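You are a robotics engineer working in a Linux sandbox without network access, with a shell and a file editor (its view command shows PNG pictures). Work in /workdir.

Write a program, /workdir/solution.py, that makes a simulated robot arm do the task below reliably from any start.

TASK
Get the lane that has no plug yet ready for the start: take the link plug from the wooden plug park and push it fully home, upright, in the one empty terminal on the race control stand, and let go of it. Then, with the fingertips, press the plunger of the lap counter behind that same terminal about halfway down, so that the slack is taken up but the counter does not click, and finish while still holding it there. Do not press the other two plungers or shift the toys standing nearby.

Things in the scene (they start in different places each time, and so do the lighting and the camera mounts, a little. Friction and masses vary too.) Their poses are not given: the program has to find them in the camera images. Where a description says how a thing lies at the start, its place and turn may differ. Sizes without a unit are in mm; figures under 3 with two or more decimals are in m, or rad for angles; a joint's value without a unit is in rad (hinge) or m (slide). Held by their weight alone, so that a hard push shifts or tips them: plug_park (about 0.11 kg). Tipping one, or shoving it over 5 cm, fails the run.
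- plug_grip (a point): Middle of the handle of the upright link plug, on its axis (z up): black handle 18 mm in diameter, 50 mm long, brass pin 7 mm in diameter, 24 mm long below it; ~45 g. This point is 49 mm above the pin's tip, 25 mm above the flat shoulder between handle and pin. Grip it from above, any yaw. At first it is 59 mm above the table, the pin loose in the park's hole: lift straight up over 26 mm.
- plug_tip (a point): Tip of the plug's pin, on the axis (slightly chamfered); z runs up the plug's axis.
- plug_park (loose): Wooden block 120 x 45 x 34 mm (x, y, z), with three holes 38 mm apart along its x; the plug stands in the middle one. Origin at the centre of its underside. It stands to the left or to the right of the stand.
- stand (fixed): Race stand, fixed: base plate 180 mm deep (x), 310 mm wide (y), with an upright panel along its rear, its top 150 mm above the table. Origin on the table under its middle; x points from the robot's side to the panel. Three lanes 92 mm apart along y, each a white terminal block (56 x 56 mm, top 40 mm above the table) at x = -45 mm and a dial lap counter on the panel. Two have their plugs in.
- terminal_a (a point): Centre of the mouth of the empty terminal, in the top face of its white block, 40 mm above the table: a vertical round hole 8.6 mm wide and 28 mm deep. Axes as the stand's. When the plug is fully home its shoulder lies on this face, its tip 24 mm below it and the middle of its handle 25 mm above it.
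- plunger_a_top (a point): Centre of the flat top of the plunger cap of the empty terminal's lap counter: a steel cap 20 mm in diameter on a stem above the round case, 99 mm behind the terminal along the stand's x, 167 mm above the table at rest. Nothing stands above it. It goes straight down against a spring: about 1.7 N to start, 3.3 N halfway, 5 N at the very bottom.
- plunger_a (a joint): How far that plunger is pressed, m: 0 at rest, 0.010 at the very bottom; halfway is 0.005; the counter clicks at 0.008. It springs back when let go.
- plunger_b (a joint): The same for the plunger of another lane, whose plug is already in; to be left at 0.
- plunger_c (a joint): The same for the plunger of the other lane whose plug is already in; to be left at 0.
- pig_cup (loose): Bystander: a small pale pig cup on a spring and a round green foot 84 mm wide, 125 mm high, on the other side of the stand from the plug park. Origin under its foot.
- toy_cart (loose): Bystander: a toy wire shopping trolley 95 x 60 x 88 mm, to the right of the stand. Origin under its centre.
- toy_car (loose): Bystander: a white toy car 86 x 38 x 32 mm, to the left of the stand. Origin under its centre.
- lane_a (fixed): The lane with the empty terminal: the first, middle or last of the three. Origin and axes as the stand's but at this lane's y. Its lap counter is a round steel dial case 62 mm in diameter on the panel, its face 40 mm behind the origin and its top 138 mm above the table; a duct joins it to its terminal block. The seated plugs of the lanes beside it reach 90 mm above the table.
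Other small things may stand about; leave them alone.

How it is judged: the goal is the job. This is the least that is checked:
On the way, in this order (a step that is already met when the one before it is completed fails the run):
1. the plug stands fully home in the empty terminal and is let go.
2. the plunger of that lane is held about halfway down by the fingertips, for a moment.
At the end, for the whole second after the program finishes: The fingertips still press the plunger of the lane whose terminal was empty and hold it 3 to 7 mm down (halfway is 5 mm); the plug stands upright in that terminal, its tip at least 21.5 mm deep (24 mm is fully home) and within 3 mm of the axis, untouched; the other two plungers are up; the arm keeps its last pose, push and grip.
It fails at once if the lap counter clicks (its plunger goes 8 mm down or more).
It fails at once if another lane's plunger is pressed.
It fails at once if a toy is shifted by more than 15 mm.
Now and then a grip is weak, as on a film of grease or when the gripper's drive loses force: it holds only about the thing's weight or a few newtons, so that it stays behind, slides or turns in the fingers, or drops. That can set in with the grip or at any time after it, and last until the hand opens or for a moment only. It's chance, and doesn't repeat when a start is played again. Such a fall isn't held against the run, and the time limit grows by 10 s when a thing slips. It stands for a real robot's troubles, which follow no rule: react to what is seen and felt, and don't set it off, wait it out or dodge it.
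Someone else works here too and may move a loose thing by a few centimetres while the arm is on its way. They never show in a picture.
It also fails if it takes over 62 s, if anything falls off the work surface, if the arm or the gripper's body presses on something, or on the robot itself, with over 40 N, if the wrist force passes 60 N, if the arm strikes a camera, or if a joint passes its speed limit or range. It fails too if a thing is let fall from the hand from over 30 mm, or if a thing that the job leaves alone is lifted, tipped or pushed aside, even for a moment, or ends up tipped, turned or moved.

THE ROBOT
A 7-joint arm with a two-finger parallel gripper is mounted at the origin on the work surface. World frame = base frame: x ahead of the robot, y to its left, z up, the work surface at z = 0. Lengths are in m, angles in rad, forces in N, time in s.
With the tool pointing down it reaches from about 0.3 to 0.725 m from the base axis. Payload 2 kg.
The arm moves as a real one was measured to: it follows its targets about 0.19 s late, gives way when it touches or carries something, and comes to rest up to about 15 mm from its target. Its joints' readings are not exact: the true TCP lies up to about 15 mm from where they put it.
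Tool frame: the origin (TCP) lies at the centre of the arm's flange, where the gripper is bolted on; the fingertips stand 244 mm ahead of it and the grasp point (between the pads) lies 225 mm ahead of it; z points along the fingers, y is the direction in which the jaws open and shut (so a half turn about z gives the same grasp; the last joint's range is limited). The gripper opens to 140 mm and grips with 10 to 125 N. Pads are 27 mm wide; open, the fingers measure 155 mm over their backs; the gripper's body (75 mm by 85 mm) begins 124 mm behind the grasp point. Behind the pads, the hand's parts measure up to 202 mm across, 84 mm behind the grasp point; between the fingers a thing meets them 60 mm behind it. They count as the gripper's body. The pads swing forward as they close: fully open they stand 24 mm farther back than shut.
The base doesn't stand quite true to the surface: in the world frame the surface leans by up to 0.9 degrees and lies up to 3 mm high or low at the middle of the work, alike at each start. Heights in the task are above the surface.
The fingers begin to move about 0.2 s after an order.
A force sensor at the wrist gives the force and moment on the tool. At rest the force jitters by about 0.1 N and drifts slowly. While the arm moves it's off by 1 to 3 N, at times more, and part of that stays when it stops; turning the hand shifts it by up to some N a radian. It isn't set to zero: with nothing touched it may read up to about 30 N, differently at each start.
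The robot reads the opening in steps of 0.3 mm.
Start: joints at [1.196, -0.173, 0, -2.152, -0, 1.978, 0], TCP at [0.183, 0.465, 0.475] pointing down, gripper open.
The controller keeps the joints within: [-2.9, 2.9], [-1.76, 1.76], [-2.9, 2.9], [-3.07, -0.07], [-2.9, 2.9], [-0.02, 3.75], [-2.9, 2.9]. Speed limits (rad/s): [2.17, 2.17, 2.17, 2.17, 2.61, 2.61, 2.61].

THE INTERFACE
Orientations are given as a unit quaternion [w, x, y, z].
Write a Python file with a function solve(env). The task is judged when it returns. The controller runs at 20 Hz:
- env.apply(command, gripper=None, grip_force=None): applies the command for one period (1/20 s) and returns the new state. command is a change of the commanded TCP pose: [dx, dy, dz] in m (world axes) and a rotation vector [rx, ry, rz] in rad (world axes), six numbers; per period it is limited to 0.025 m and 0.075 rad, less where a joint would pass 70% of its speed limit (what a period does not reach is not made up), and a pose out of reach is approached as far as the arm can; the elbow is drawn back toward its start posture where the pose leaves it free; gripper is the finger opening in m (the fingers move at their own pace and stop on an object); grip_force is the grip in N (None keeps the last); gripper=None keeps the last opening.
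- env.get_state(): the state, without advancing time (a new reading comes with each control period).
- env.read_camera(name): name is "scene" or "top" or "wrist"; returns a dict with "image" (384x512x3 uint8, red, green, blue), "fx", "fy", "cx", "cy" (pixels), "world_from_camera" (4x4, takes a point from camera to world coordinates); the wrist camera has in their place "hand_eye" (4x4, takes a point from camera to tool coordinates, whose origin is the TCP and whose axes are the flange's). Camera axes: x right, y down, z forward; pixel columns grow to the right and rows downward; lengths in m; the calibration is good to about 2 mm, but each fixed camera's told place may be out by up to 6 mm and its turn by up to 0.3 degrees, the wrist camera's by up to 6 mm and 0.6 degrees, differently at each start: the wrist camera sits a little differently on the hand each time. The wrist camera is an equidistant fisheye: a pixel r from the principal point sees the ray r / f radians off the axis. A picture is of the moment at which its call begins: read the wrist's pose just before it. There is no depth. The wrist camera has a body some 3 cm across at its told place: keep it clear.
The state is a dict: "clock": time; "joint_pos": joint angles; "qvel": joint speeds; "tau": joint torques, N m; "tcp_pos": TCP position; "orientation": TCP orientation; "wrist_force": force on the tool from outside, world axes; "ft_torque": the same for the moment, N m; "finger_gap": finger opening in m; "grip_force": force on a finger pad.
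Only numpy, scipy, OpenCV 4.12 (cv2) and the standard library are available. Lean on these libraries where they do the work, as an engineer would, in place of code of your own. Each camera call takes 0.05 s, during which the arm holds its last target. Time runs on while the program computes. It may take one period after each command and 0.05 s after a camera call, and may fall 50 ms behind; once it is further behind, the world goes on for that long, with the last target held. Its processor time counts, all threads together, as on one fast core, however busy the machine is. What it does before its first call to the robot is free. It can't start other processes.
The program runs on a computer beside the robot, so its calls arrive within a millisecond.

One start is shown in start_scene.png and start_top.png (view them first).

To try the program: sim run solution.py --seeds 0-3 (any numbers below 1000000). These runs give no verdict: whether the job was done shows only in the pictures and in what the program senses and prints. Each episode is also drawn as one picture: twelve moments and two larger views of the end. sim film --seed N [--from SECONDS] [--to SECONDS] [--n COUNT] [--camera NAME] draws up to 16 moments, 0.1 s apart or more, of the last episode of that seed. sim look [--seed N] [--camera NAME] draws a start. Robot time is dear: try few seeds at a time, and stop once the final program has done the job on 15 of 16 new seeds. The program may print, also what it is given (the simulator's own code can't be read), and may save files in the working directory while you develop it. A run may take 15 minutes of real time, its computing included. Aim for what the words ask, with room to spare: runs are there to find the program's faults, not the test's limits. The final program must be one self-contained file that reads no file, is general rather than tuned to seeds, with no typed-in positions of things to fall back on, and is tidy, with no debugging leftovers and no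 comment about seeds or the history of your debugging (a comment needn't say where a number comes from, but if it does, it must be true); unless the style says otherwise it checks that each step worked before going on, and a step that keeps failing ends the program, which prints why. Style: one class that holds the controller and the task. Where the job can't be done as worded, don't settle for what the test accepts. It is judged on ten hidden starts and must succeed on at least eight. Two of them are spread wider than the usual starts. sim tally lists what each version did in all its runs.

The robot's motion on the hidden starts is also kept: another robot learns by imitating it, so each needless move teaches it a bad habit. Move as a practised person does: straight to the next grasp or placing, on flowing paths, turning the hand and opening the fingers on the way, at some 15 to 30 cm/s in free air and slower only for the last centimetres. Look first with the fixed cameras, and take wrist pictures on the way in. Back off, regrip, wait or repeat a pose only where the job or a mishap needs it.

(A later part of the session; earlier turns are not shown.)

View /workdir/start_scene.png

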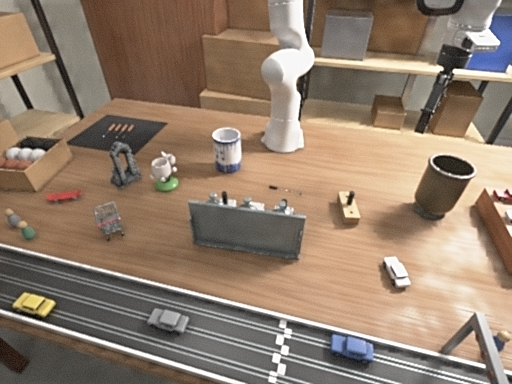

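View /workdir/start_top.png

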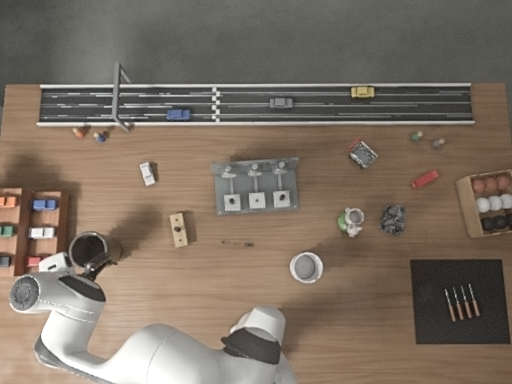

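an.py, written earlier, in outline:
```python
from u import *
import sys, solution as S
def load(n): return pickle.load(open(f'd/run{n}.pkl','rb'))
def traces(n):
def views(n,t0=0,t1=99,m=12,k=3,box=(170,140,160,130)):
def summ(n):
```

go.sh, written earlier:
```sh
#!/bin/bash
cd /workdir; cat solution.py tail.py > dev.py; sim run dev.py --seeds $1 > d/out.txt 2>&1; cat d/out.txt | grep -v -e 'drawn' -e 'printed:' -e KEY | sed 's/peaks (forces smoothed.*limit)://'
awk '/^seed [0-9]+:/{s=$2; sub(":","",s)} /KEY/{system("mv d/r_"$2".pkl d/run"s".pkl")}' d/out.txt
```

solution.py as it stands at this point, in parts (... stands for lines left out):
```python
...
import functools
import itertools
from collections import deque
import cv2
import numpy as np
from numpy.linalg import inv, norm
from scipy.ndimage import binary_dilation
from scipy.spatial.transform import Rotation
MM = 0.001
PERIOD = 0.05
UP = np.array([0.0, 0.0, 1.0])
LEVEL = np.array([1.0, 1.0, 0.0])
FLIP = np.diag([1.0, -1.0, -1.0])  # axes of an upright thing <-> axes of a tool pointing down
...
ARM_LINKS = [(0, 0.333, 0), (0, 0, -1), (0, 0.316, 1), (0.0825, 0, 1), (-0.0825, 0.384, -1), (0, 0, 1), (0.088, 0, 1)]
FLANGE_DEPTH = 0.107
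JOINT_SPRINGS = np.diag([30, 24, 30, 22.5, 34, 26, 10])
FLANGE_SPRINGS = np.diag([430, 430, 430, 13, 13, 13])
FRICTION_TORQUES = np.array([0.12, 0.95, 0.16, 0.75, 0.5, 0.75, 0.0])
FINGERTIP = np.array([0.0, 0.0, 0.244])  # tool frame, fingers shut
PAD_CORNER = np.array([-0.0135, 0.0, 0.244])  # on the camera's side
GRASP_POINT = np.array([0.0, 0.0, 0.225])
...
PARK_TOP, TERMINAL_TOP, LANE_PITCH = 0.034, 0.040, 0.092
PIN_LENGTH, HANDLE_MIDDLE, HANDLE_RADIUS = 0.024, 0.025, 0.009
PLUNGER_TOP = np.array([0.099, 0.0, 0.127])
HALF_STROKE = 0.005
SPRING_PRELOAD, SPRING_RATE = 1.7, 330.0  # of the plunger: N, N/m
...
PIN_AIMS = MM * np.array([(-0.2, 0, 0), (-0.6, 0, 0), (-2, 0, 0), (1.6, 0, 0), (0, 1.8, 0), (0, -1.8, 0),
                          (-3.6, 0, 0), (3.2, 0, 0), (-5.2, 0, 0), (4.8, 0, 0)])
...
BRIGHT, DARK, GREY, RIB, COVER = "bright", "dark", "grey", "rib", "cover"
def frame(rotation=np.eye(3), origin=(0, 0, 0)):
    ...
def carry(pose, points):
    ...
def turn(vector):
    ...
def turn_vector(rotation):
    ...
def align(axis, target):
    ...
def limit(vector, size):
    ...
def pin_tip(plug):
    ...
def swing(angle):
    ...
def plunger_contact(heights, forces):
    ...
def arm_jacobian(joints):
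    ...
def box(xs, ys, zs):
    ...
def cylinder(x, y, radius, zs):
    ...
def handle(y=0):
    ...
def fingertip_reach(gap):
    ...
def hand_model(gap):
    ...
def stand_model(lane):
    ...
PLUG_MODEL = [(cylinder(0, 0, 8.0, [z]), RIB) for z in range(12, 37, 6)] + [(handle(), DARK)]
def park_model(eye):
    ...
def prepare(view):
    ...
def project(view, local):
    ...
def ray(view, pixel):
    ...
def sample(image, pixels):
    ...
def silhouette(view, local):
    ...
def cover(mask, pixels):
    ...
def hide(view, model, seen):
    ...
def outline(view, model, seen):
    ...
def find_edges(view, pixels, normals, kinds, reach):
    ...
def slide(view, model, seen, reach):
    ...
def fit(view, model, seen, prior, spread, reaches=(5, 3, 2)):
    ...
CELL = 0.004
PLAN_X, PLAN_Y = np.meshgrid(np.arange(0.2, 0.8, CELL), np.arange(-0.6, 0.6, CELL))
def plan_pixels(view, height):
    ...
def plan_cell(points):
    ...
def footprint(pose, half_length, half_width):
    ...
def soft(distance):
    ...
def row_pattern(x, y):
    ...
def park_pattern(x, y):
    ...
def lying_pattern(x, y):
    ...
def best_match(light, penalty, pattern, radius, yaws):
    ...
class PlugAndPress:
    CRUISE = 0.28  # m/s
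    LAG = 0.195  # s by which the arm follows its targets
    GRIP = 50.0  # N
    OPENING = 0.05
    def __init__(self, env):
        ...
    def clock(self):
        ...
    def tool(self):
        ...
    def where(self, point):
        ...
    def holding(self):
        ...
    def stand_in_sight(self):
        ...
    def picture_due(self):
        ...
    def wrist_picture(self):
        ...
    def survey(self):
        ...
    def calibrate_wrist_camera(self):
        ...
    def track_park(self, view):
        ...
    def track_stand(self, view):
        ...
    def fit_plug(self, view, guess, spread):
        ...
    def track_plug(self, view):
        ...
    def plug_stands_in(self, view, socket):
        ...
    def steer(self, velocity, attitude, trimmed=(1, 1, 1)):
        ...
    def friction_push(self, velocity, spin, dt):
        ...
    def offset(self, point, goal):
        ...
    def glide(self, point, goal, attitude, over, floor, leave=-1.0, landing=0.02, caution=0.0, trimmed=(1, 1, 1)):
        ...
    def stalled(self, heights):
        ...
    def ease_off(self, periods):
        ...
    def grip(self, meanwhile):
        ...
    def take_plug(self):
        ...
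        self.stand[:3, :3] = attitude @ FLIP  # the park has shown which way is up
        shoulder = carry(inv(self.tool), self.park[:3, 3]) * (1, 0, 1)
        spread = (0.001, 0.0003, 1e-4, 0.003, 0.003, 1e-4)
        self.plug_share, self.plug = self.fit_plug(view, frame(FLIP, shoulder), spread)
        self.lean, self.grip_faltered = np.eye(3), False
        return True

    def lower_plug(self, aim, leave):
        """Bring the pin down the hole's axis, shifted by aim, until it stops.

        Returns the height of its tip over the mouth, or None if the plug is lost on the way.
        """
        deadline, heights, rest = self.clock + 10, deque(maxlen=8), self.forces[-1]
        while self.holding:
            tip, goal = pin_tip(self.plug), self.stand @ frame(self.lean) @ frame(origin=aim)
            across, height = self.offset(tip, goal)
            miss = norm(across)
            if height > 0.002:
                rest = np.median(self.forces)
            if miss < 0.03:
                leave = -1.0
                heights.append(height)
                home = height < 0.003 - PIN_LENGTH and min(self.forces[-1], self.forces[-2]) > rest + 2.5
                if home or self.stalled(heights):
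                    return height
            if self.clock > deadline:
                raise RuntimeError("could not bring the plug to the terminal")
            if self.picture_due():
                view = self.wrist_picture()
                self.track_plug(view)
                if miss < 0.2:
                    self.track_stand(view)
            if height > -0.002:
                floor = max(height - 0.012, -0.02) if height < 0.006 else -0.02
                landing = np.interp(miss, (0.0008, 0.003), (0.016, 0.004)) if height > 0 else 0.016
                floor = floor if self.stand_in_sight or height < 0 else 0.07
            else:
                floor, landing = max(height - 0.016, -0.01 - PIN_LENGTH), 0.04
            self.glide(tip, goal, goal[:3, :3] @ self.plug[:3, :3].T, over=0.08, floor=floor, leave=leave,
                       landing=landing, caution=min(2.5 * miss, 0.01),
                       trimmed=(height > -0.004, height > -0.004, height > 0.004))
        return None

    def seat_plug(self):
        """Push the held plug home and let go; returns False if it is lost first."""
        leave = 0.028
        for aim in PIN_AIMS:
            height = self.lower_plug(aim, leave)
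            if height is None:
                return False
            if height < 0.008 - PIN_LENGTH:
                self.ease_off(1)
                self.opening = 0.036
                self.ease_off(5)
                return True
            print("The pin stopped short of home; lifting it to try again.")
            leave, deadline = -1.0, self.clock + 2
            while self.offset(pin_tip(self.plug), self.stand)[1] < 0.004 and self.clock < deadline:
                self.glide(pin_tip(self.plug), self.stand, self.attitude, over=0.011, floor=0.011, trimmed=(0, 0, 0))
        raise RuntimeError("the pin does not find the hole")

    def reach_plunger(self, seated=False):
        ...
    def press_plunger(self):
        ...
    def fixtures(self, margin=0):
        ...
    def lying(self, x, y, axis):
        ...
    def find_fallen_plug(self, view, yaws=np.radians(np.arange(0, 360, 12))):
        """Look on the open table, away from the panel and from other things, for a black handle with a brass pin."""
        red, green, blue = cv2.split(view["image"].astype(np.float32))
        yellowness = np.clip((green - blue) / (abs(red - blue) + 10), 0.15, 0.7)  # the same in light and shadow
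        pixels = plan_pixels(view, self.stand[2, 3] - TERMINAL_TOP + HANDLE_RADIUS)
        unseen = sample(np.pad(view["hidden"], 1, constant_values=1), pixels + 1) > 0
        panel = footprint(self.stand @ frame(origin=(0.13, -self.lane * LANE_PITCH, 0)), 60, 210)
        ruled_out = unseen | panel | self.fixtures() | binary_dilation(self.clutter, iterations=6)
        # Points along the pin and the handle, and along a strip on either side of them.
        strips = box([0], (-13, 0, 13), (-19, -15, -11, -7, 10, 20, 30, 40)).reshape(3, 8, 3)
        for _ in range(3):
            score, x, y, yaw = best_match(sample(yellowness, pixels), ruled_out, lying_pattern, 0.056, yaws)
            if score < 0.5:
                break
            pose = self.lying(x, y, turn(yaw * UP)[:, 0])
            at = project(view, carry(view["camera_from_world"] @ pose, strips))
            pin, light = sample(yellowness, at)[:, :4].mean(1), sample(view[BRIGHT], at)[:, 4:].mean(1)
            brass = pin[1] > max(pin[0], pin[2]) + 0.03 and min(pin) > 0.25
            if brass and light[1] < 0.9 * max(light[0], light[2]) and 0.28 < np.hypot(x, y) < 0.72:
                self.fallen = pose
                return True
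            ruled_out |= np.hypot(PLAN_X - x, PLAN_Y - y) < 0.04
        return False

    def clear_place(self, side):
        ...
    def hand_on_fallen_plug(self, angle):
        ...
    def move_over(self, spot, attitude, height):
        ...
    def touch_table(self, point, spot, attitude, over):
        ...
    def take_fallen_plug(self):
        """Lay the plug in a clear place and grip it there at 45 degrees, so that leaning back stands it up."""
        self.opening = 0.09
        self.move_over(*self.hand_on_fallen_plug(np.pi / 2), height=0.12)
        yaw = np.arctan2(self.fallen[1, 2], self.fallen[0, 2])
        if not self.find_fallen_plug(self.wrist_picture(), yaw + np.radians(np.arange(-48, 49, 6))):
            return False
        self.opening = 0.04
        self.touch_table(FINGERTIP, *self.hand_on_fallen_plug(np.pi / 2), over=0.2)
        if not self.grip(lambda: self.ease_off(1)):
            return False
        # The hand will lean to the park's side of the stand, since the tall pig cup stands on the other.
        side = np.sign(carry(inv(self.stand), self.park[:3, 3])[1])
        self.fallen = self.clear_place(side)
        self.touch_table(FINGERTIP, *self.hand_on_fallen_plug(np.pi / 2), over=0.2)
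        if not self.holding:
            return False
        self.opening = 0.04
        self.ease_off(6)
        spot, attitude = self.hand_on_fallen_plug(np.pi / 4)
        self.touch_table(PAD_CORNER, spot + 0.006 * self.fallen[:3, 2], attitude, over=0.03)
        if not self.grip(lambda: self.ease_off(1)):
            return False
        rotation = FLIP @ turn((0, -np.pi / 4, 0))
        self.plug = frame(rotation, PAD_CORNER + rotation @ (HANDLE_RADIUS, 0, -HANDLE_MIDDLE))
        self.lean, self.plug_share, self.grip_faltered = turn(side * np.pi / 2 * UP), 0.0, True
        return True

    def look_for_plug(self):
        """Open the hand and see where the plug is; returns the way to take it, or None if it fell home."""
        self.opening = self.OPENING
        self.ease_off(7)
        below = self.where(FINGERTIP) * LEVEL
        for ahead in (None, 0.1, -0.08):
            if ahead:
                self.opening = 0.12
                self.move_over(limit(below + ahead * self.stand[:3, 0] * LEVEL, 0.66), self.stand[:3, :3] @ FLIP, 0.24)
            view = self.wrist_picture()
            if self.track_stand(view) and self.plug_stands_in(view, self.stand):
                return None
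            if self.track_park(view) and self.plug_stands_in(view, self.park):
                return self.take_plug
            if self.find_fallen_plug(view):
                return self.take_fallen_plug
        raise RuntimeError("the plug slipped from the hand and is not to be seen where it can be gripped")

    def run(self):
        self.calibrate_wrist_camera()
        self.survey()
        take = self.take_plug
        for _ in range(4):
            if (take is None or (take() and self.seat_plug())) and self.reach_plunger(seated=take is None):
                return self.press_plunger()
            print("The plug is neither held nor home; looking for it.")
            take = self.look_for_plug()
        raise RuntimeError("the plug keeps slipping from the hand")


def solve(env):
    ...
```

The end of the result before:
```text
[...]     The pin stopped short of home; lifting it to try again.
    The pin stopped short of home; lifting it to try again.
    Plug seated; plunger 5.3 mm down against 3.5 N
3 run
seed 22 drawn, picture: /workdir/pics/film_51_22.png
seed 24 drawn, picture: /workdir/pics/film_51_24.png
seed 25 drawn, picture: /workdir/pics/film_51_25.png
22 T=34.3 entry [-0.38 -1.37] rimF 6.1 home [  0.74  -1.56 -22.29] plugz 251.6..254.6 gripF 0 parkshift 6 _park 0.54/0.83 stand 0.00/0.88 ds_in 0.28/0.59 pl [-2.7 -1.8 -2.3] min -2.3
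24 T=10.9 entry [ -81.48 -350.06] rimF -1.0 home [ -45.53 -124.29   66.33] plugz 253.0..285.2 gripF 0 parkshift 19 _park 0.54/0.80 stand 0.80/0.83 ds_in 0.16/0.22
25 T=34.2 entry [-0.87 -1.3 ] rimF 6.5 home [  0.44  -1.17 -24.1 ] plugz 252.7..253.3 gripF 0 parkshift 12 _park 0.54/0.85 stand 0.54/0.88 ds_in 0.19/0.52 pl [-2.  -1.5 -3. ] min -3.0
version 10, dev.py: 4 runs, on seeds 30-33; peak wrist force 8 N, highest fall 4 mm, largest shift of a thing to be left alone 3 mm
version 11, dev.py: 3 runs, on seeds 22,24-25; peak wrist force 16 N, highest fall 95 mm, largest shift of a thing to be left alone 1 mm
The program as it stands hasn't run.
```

```bash
cd /workdir && python3 -c "
from an import *
cv2.imwrite('pics/t.png',traces(25))
L=load(24);ims=[p[2]['image'][...,::-1] for p in L['pics'][-12:]]
print([(p[0],round(p[1]['clock'],1)) for p in L['pics'][-12:]])
cv2.imwrite('pics/v.png',mos([ims[i] for i in (3,4,5,6,7,8)],3))
"
```

View /workdir/pics/t.png

View /workdir/pics/v.png

```text
[('wrist', 5.7), ('wrist', 5.9), ('wrist', 6.1), ('wrist', 7.0), ('wrist', 8.6), ('wrist', 10.9), ('wrist', 11.6), ('scene', 11.7), ('top', 11.7), ('wrist', 11.8), ('scene', 11.8), ('top', 11.9)]
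```

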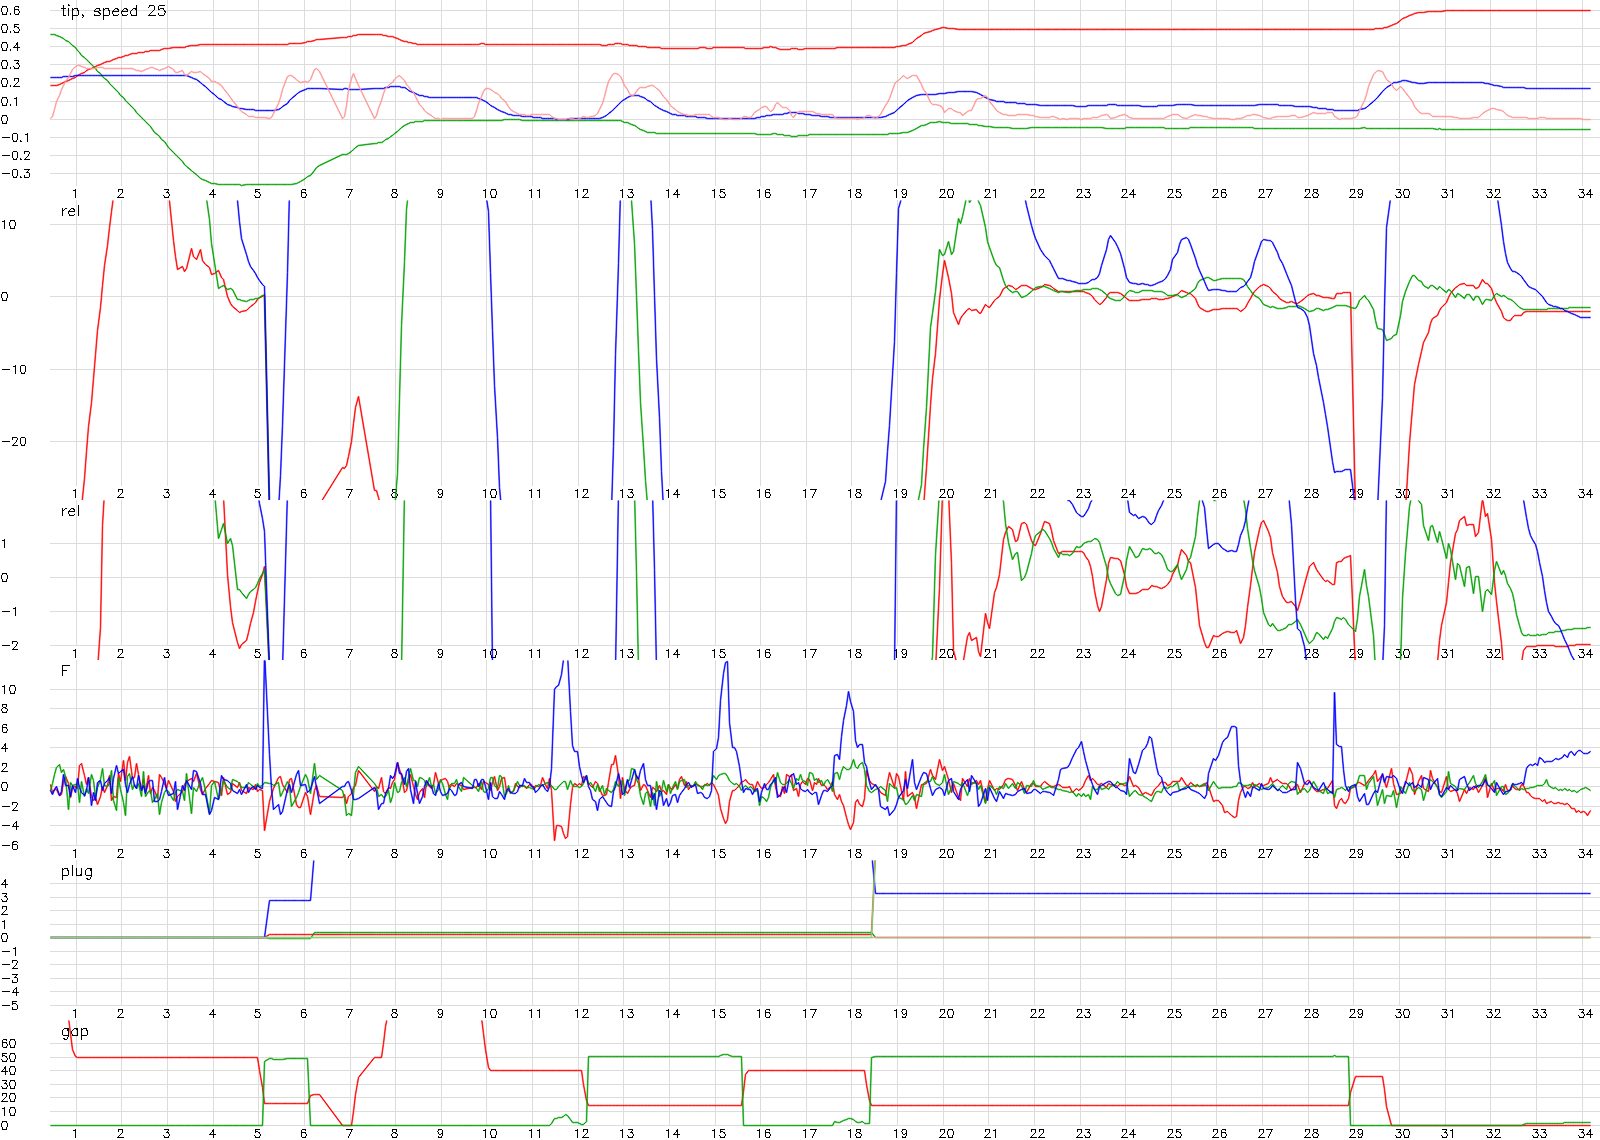

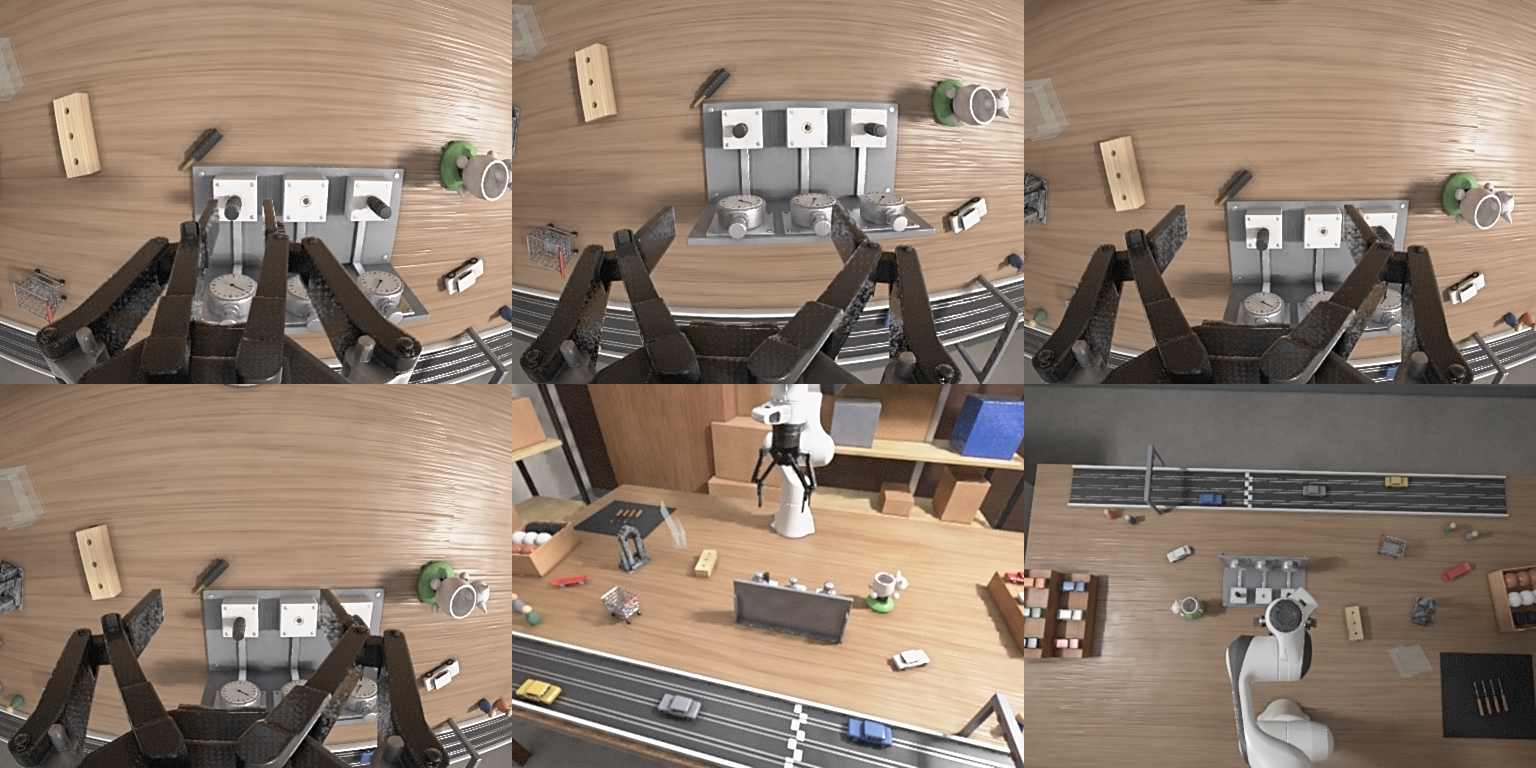

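```bash
cd /workdir && cat > ff.py <<'E'
from an import *
import solution as S
class Env:
    def __init__(s,L): s.L=L
    def get_state(s): return s.st
    def read_camera(s,n): return dict(s.v)
def robot(n,i):
    L=load(n);e=Env(L);e.st=L['pics'][0][1];r=S.PlugAndPress(e)
    e.v=L['pics'][0][2];r.calibrate_wrist_camera();e.v=L['pics'][1][2];r.survey()
    _,e.st,e.v=L['pics'][i];s=min(L['steps'],key=lambda s:abs(s['clock']-e.st['clock']-.3));r.stand,r.park=s['stand'],s['park']
    return r,r.wrist_picture()
if __name__=='__main__':
    bm=S.best_match
    def spy(*a):
        x=bm(*a);print(np.round(x,3));spy.a=a;return x
    S.best_match=spy;out=[]
    for i in (-9,-8,-7):
        r,v=robot(24,i);print('->',r.find_fallen_plug(v));out.append(np.uint8(np.dstack([spy.a[0]*360,spy.a[0]*360,spy.a[0]*200+spy.a[1]*110])))
    cv2.imwrite('pics/v.png',cv2.resize(np.hstack(out),None,fx=3,fy=3,interpolation=0))
    L=load(25)
    print([(round(L['pics'][f[0]][1]['clock'],1),round(f[2],2)) for f in L['fits'] if f[1]=='track_stand' and L['pics'][f[0]][1]['clock']>29])
    cv2.imwrite('pics/t.png',views(25,29.5,32.5,8,k=2,box=(130,80,240,220)))
E
python3 ff.py
```

View /workdir/pics/v.png

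View /workdir/pics/t.png

```text
[0.81 0.43 0.09 0.  ]
[ 0.69  0.34 -0.24  0.17]
[ 0.81  0.38 -0.06  5.45]
[0.63 0.68 0.32 3.98]
[ 0.6   0.67 -0.48  0.  ]
-> False
[0.81 0.43 0.09 0.  ]
[ 0.69  0.34 -0.24  0.17]
[ 0.81  0.38 -0.06  5.45]
[ 0.6   0.65 -0.48  0.  ]
[ 0.56  0.41 -0.33  5.03]
-> False
[0.81 0.43 0.09 0.  ]
[ 0.69  0.34 -0.24  0.17]
[ 0.8   0.38 -0.06  5.45]
[0.66 0.43 0.46 3.14]
[ 0.58  0.42 -0.33  4.82]
-> False
[(29.1, np.float64(0.85)), (29.3, np.float64(0.92)), (29.5, np.float64(0.98)), (29.7, np.float64(1.0)), (29.9, np.float64(0.85)), (30.1, np.float64(1.0)), (30.3, np.float64(0.96)), (30.5, np.float64(0.9)), (30.7, np.float64(0.89)), (30.9, np.float64(0.92)), (31.1, np.float64(0.87)), (31.3, np.float64(0.89)), (31.5, np.float64(0.91)), (31.7, np.float64(0.92)), (31.9, np.float64(0.96)), (32.1, np.float64(0.98))]
```

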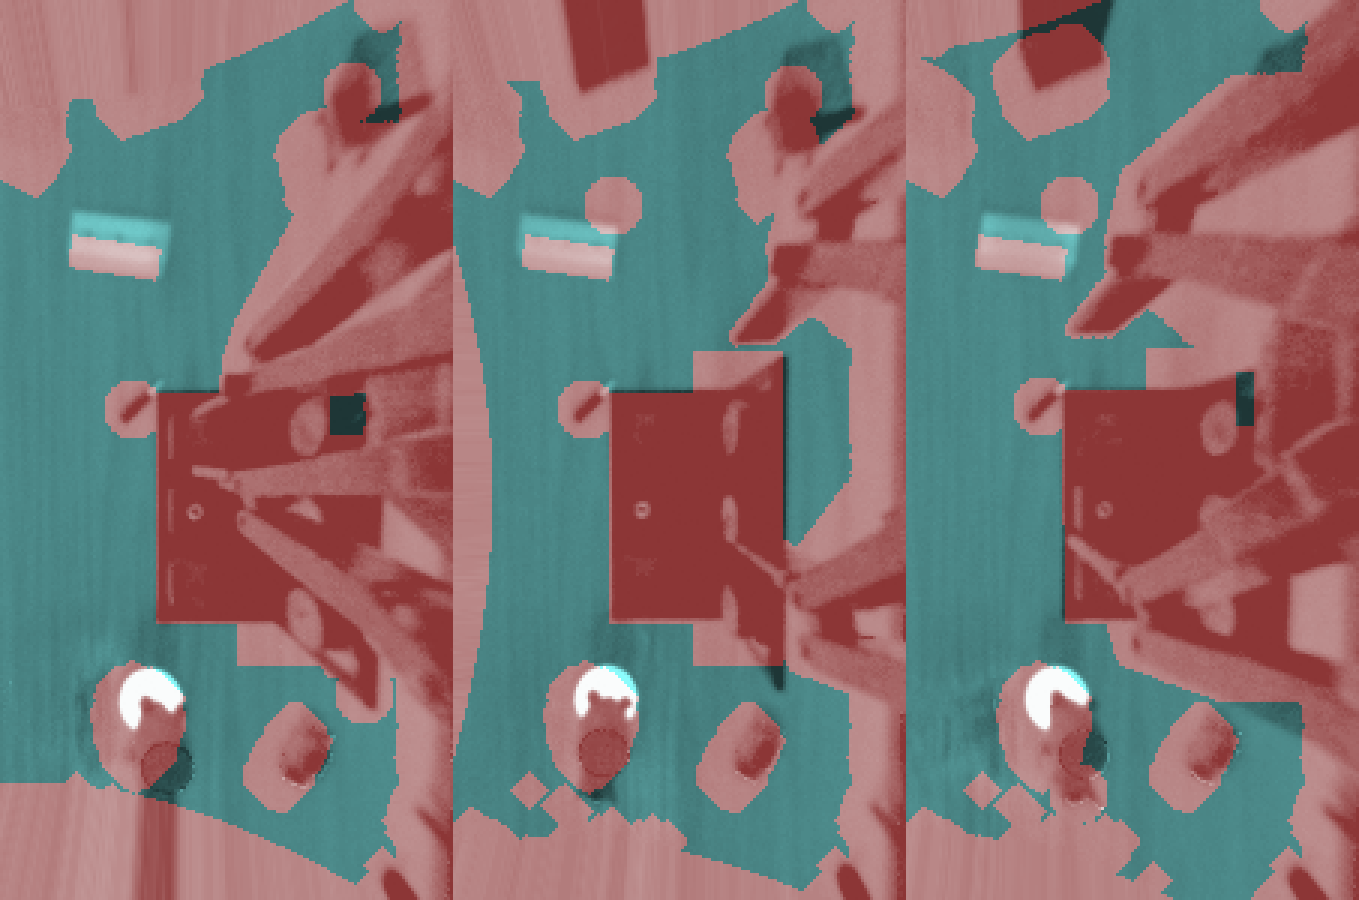

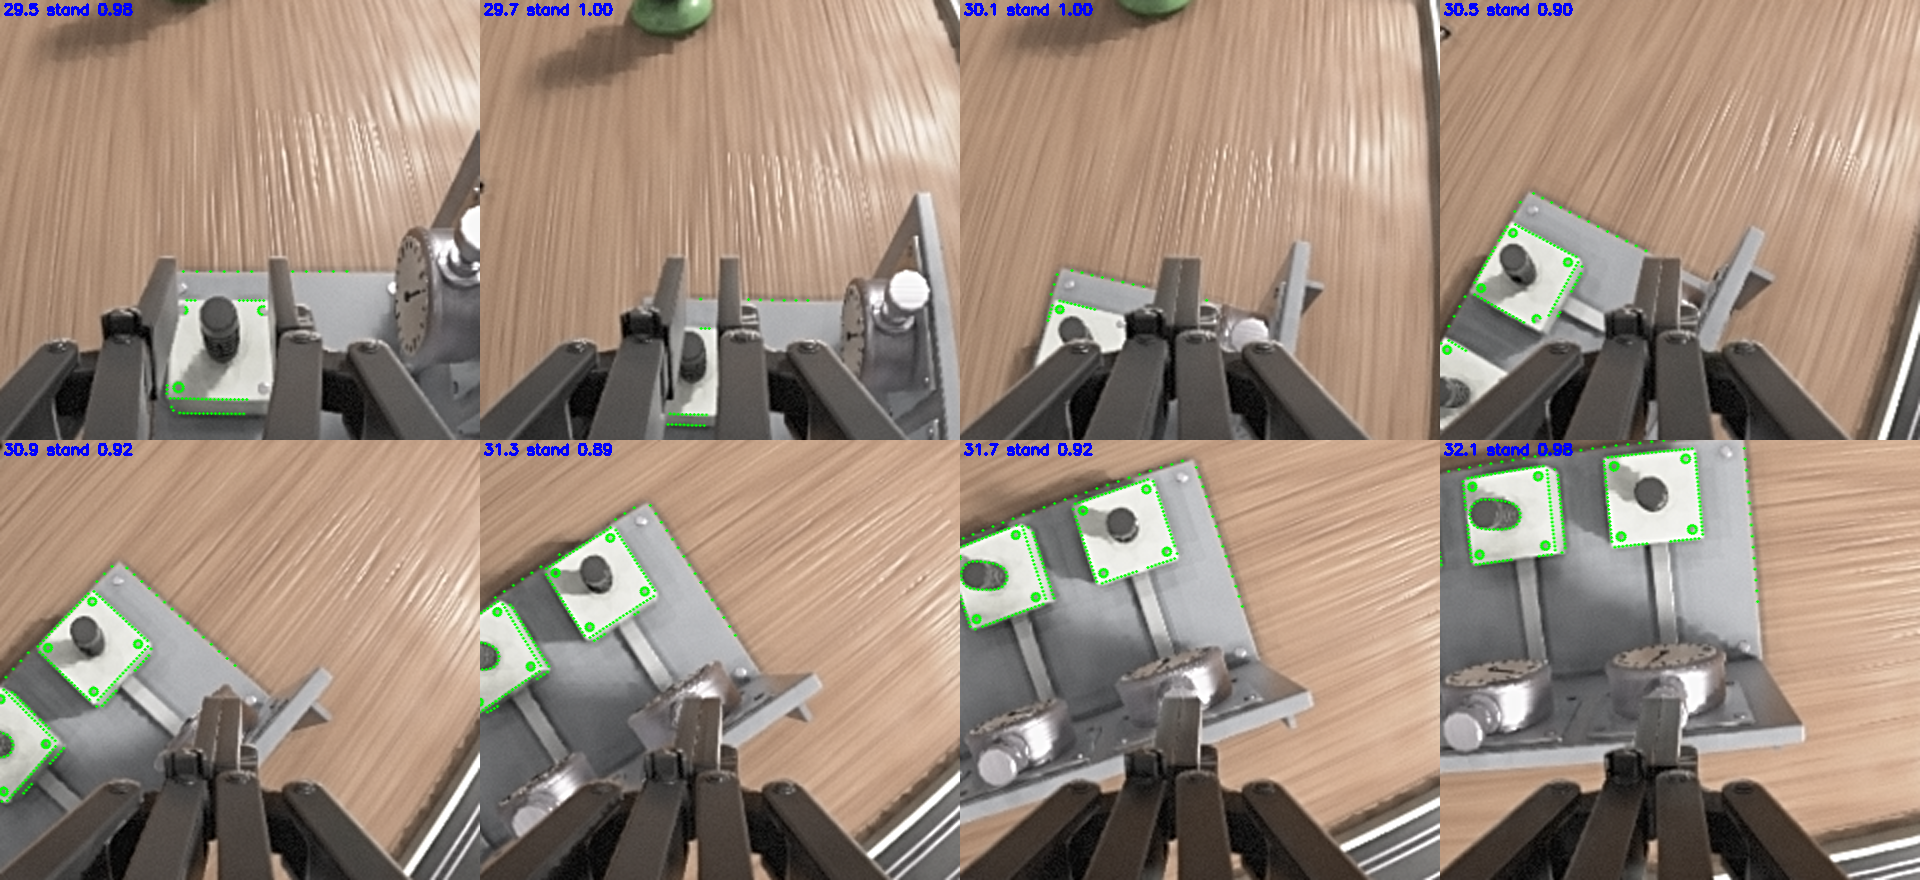

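```bash
cd /workdir && python3 - <<'E'
s=open('solution.py').read()
def rep(a,b):
    global s
    assert s.count(a)==1,a
    s=s.replace(a,b)
rep("brass = pin[1] > max(pin[0], pin[2]) + 0.03 and min(pin) > 0.25","brass = 0.25 < max(pin[0], pin[2]) < pin[1] - 0.03  # yellower than the wood beside it")
rep('''        rotation = FLIP @ turn((0, -np.pi / 4, 0))
        self.plug = frame(rotation, PAD_CORNER + rotation @ (HANDLE_RADIUS, 0, -HANDLE_MIDDLE))
''','''        rotation = FLIP @ turn((0, -np.pi / 4, 0))
        above_corner = HANDLE_RADIUS - 0.0015  # the pads have eased a little off the table
        self.plug = frame(rotation, PAD_CORNER + rotation @ (above_corner, 0, -HANDLE_MIDDLE))
''')
open('solution.py','w').write(s)
E
cat > ff2.py <<'E'
from ff import *
import glob
for n in (22,25):
    L=load(n);s=[s for s in L['steps'] if 'lower_plug' in s['ph']][-1];print(n,S.carry(inv(s['plug']),S.PAD_CORNER)*1e3)
for n in (22,23,24,25,21,30,31,32,33,8,9,10,11,12,13):
    L=load(n);ids=[i for i,p in enumerate(L['pics']) if p[0]=='wrist' and i>2]
    def ph(i): return min(L['steps'],key=lambda s:abs(s['clock']-L['pics'][i][1]['clock']+.05))['ph']
    look=[i for i in ids if 'look_for_plug' in ph(i) or 'move_over' in ph(i)][:3] or [i for i in ids if 'lower_plug' in ph(i)][3:6:2]
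    for i in look:
        r,v=robot(n,i);f=r.find_fallen_plug(v);print(n,i,ph(i)[0],f,r.fallen[:2,3].round(3) if f else '')
E
python3 ff2.py
```

```text
22 [-8.98 -0.16 23.91]
25 [-8.99  0.01 22.12]
22 19 look_for_plug True [ 0.48 -0.1 ]
22 20 take_fallen_plug True [ 0.48 -0.1 ]
23 19 look_for_plug True [0.46 0.1 ]
23 20 take_fallen_plug True [0.42 0.11]
24 19 look_for_plug False 
24 20 look_for_plug False 
24 21 look_for_plug False 
25 18 look_for_plug True [ 0.41 -0.03]
25 19 take_fallen_plug True [ 0.41 -0.03]
21 20 look_for_plug False 
21 21 look_for_plug False 
21 22 look_for_plug False 
30 15 seat_plug False 
30 17 seat_plug False 
31 15 seat_plug False 
31 17 seat_plug False 
32 16 seat_plug False 
32 18 seat_plug False 
33 14 look_for_plug False 
8 15 seat_plug False 
8 17 seat_plug False 
9 15 seat_plug False 
9 17 seat_plug False 
10 15 seat_plug False 
10 17 seat_plug False 
11 15 seat_plug False 
11 17 seat_plug False 
12 15 seat_plug False 
12 17 seat_plug False 
13 15 seat_plug False 
13 17 seat_plug False
```

```bash
cd /workdir && cat > ff3.py <<'E'
from ff import *
sm=S.sample
def spy(im,at):
    r=sm(im,at)
    if r.shape==(3,8): print(r.round(2)[:,:4] if r.max()<1 else r[:,4:].mean(1))
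    return r
S.sample=spy
for i in (19,20,21):
    r,v=robot(24,i);bm=S.best_match;n=[0]
    def once(*a):
        n[0]+=1;return bm(*a) if n[0]==1 else (0,0,0,0)
    S.best_match=once;r.find_fallen_plug(v);S.best_match=bm
E
python3 ff3.py
```

```text
[[0.37 0.38 0.37 0.37]
 [0.37 0.38 0.37 0.36]
 [0.39 0.38 0.39 0.38]]
[126.79  81.01  82.45]
[[0.35 0.36 0.37 0.37]
 [0.37 0.36 0.36 0.36]
 [0.39 0.39 0.38 0.37]]
[124.22  81.36  85.43]
[[0.38 0.37 0.38 0.36]
 [0.37 0.36 0.36 0.36]
 [0.38 0.38 0.38 0.37]]
[124.91  73.28  76.  ]
```

```bash
cd /workdir && python3 - <<'E'
s=open('solution.py').read()
a=s.index("            pose = self.lying(x, y, turn(yaw * UP)[:, 0])");b=s.index("            ruled_out |= np.hypot(PLAN_X - x")
s=s[:a]+'''            for end in (1, -1):
                pose = self.lying(x, y, end * turn(yaw * UP)[:, 0])
                at = project(view, carry(view["camera_from_world"] @ pose, strips))
                pin, light = sample(yellowness, at)[:, :4].mean(1), sample(view[BRIGHT], at)[:, 4:].mean(1)
                brass = 0.25 < max(pin[0], pin[2]) < pin[1] - 0.03  # yellower than the wood beside it
                if brass and light[1] < 0.9 * max(light[0], light[2]) and 0.28 < np.hypot(x, y) < 0.72:
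                    self.fallen = pose
                    return True
'''+s[b:]
open('solution.py','w').write(s)
E
python3 ff2.py | grep -v 'seat_plug False'; python3 ff3.py
```

```text
22 [-8.98 -0.16 23.91]
25 [-8.99  0.01 22.12]
22 19 look_for_plug True [ 0.48 -0.1 ]
22 20 take_fallen_plug True [ 0.48 -0.1 ]
23 19 look_for_plug True [0.46 0.1 ]
23 20 take_fallen_plug True [0.42 0.11]
24 19 look_for_plug True [ 0.39 -0.07]
24 20 look_for_plug True [ 0.39 -0.07]
24 21 look_for_plug True [ 0.4  -0.08]
25 18 look_for_plug True [ 0.41 -0.03]
25 19 take_fallen_plug True [ 0.41 -0.03]
21 20 look_for_plug False 
21 21 look_for_plug False 
21 22 look_for_plug False 
33 14 look_for_plug False 
[[0.37 0.38 0.37 0.37]
 [0.37 0.38 0.37 0.36]
 [0.39 0.38 0.39 0.38]]
[126.79  81.01  82.45]
[[0.36 0.37 0.36 0.35]
 [0.44 0.45 0.44 0.42]
 [0.25 0.15 0.17 0.26]]
[ 81.13  80.65 127.46]
[[0.35 0.36 0.37 0.37]
 [0.37 0.36 0.36 0.36]
 [0.39 0.39 0.38 0.37]]
[124.22  81.36  85.43]
[[0.36 0.36 0.36 0.35]
 [0.46 0.46 0.45 0.43]
 [0.2  0.15 0.17 0.28]]
[ 81.91  79.52 125.75]
[[0.38 0.37 0.38 0.36]
 [0.37 0.36 0.36 0.36]
 [0.38 0.38 0.38 0.37]]
[124.91  73.28  76.  ]
[[0.35 0.36 0.36 0.34]
 [0.43 0.43 0.43 0.42]
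 [0.3  0.21 0.15 0.16]]
[ 75.54  73.85 124.79]
```

```bash
cd /workdir && ./go.sh 24,26 dcfg.py drop.py; grep drawn d/out.txt; python3 -c "
from an import *
for n in (24,26): summ(n)"; sim tally | tail -2
```

```text
seed 24: ran (30.47 s, 1.47 s of it while the program computed)
   {'wrist_N': 15.98, 'joint_speed': 0.5}
    The plug is neither held nor home; looking for it.
    Plug seated; plunger 5.2 mm down against 3.1 N
seed 26: ran (33.78 s, 1.48 s of it while the program computed)
   {'wrist_N': 15.95, 'joint_speed': 0.58}
    The plug is neither held nor home; looking for it.
    The pin stopped short of home; lifting it to try again.
    Plug seated; plunger 5.1 mm down against 3.3 N
2 run
seed 24 drawn, picture: /workdir/pics/film_53_24.png
seed 26 drawn, picture: /workdir/pics/film_53_26.png
24 T=28.7 entry [-0.04  0.34] rimF 1.5 home [  1.42   0.17 -24.17] plugz 252.9..253.0 gripF 0 parkshift 19 _park 0.60/0.82 stand 0.63/0.69 ds_in 0.22/0.39 pl [-1.3 -0.2 -2.6] min -2.6
26 T=32.1 entry [1.2  0.38] rimF 15.9 home [  1.09  -1.57 -29.16] plugz 251.3..261.5 gripF 0 parkshift 13 _park 0.46/0.83 stand 0.61/0.86 ds_in 0.23/0.37 pl [-1.   0.3 -3.3] min -3.3
version 12, dev.py: 2 runs, on seeds 24,26; peak wrist force 16 N, highest fall 96 mm, largest shift of a thing to be left alone 1 mm
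The program as it stands hasn't run.
```

View /workdir/pics/film_53_26.png

```bash
cd /workdir && sim run solution.py --seeds 100-107 | sed 's/peaks (forces smoothed.*limit)://'; sim tally | tail -1
```

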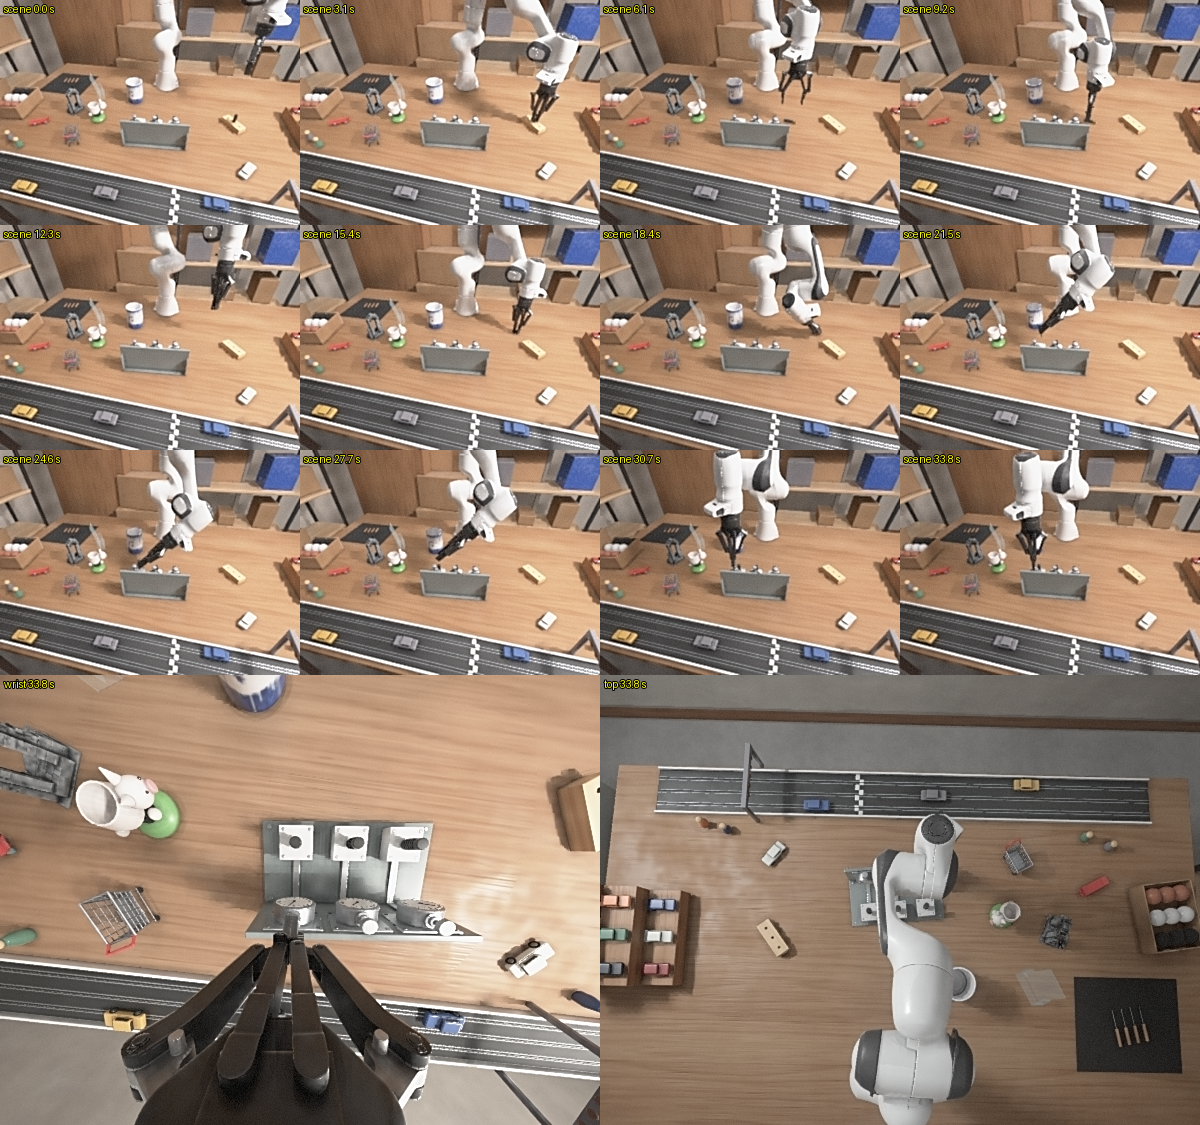

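```text
seed 100: ran (13.47 s, 0.28 s of it while the program computed)
   {'wrist_N': 11.66, 'joint_speed': 0.32}
  printed:
    Plug seated; plunger 5.0 mm down against 3.1 N
seed 101: ran (14.87 s, 0.27 s of it while the program computed)
   {'wrist_N': 7.4, 'joint_speed': 0.37}
  printed:
    Plug seated; plunger 4.9 mm down against 3.0 N
seed 102: ran (15.47 s, 0.27 s of it while the program computed)
   {'wrist_N': 7.61, 'joint_speed': 0.3}
  printed:
    Plug seated; plunger 4.9 mm down against 3.3 N
seed 103: ran (12.86 s, 0.26 s of it while the program computed)
   {'wrist_N': 8.93, 'joint_speed': 0.33}
  printed:
    Plug seated; plunger 4.8 mm down against 3.3 N
seed 104: ran (14.87 s, 0.27 s of it while the program computed)
   {'wrist_N': 3.13, 'joint_speed': 0.32}
  printed:
    Stopped: could not bring the plug to the terminal
seed 105: ran (14.3 s, 0.25 s of it while the program computed)
   {'wrist_N': 6.76, 'joint_speed': 0.35}
  printed:
    Plug seated; plunger 4.9 mm down against 2.9 N
seed 106: ran (16.17 s, 0.27 s of it while the program computed)
   {'wrist_N': 6.54, 'joint_speed': 0.36}
  printed:
    Plug seated; plunger 4.7 mm down against 3.1 N
seed 107: ran (14.97 s, 0.27 s of it while the program computed)
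   {'wrist_N': 8.88, 'joint_speed': 0.32}
  printed:
    Plug seated; plunger 4.9 mm down against 3.4 N
seed 100 drawn, picture: /workdir/pics/film_61_100.png
seed 101 drawn, picture: /workdir/pics/film_61_101.png
seed 102 drawn, picture: /workdir/pics/film_61_102.png
seed 103 drawn, picture: /workdir/pics/film_61_103.png
seed 104 drawn, picture: /workdir/pics/film_61_104.png
seed 105 drawn, picture: /workdir/pics/film_61_105.png
seed 106 drawn, picture: /workdir/pics/film_61_106.png
seed 107 drawn, picture: /workdir/pics/film_61_107.png
8 run
version 13, solution.py as it stands: 8 runs, on seeds 100-107; peak wrist force 12 N, highest fall 0 mm, largest shift of a thing to be left alone 2 mm
```

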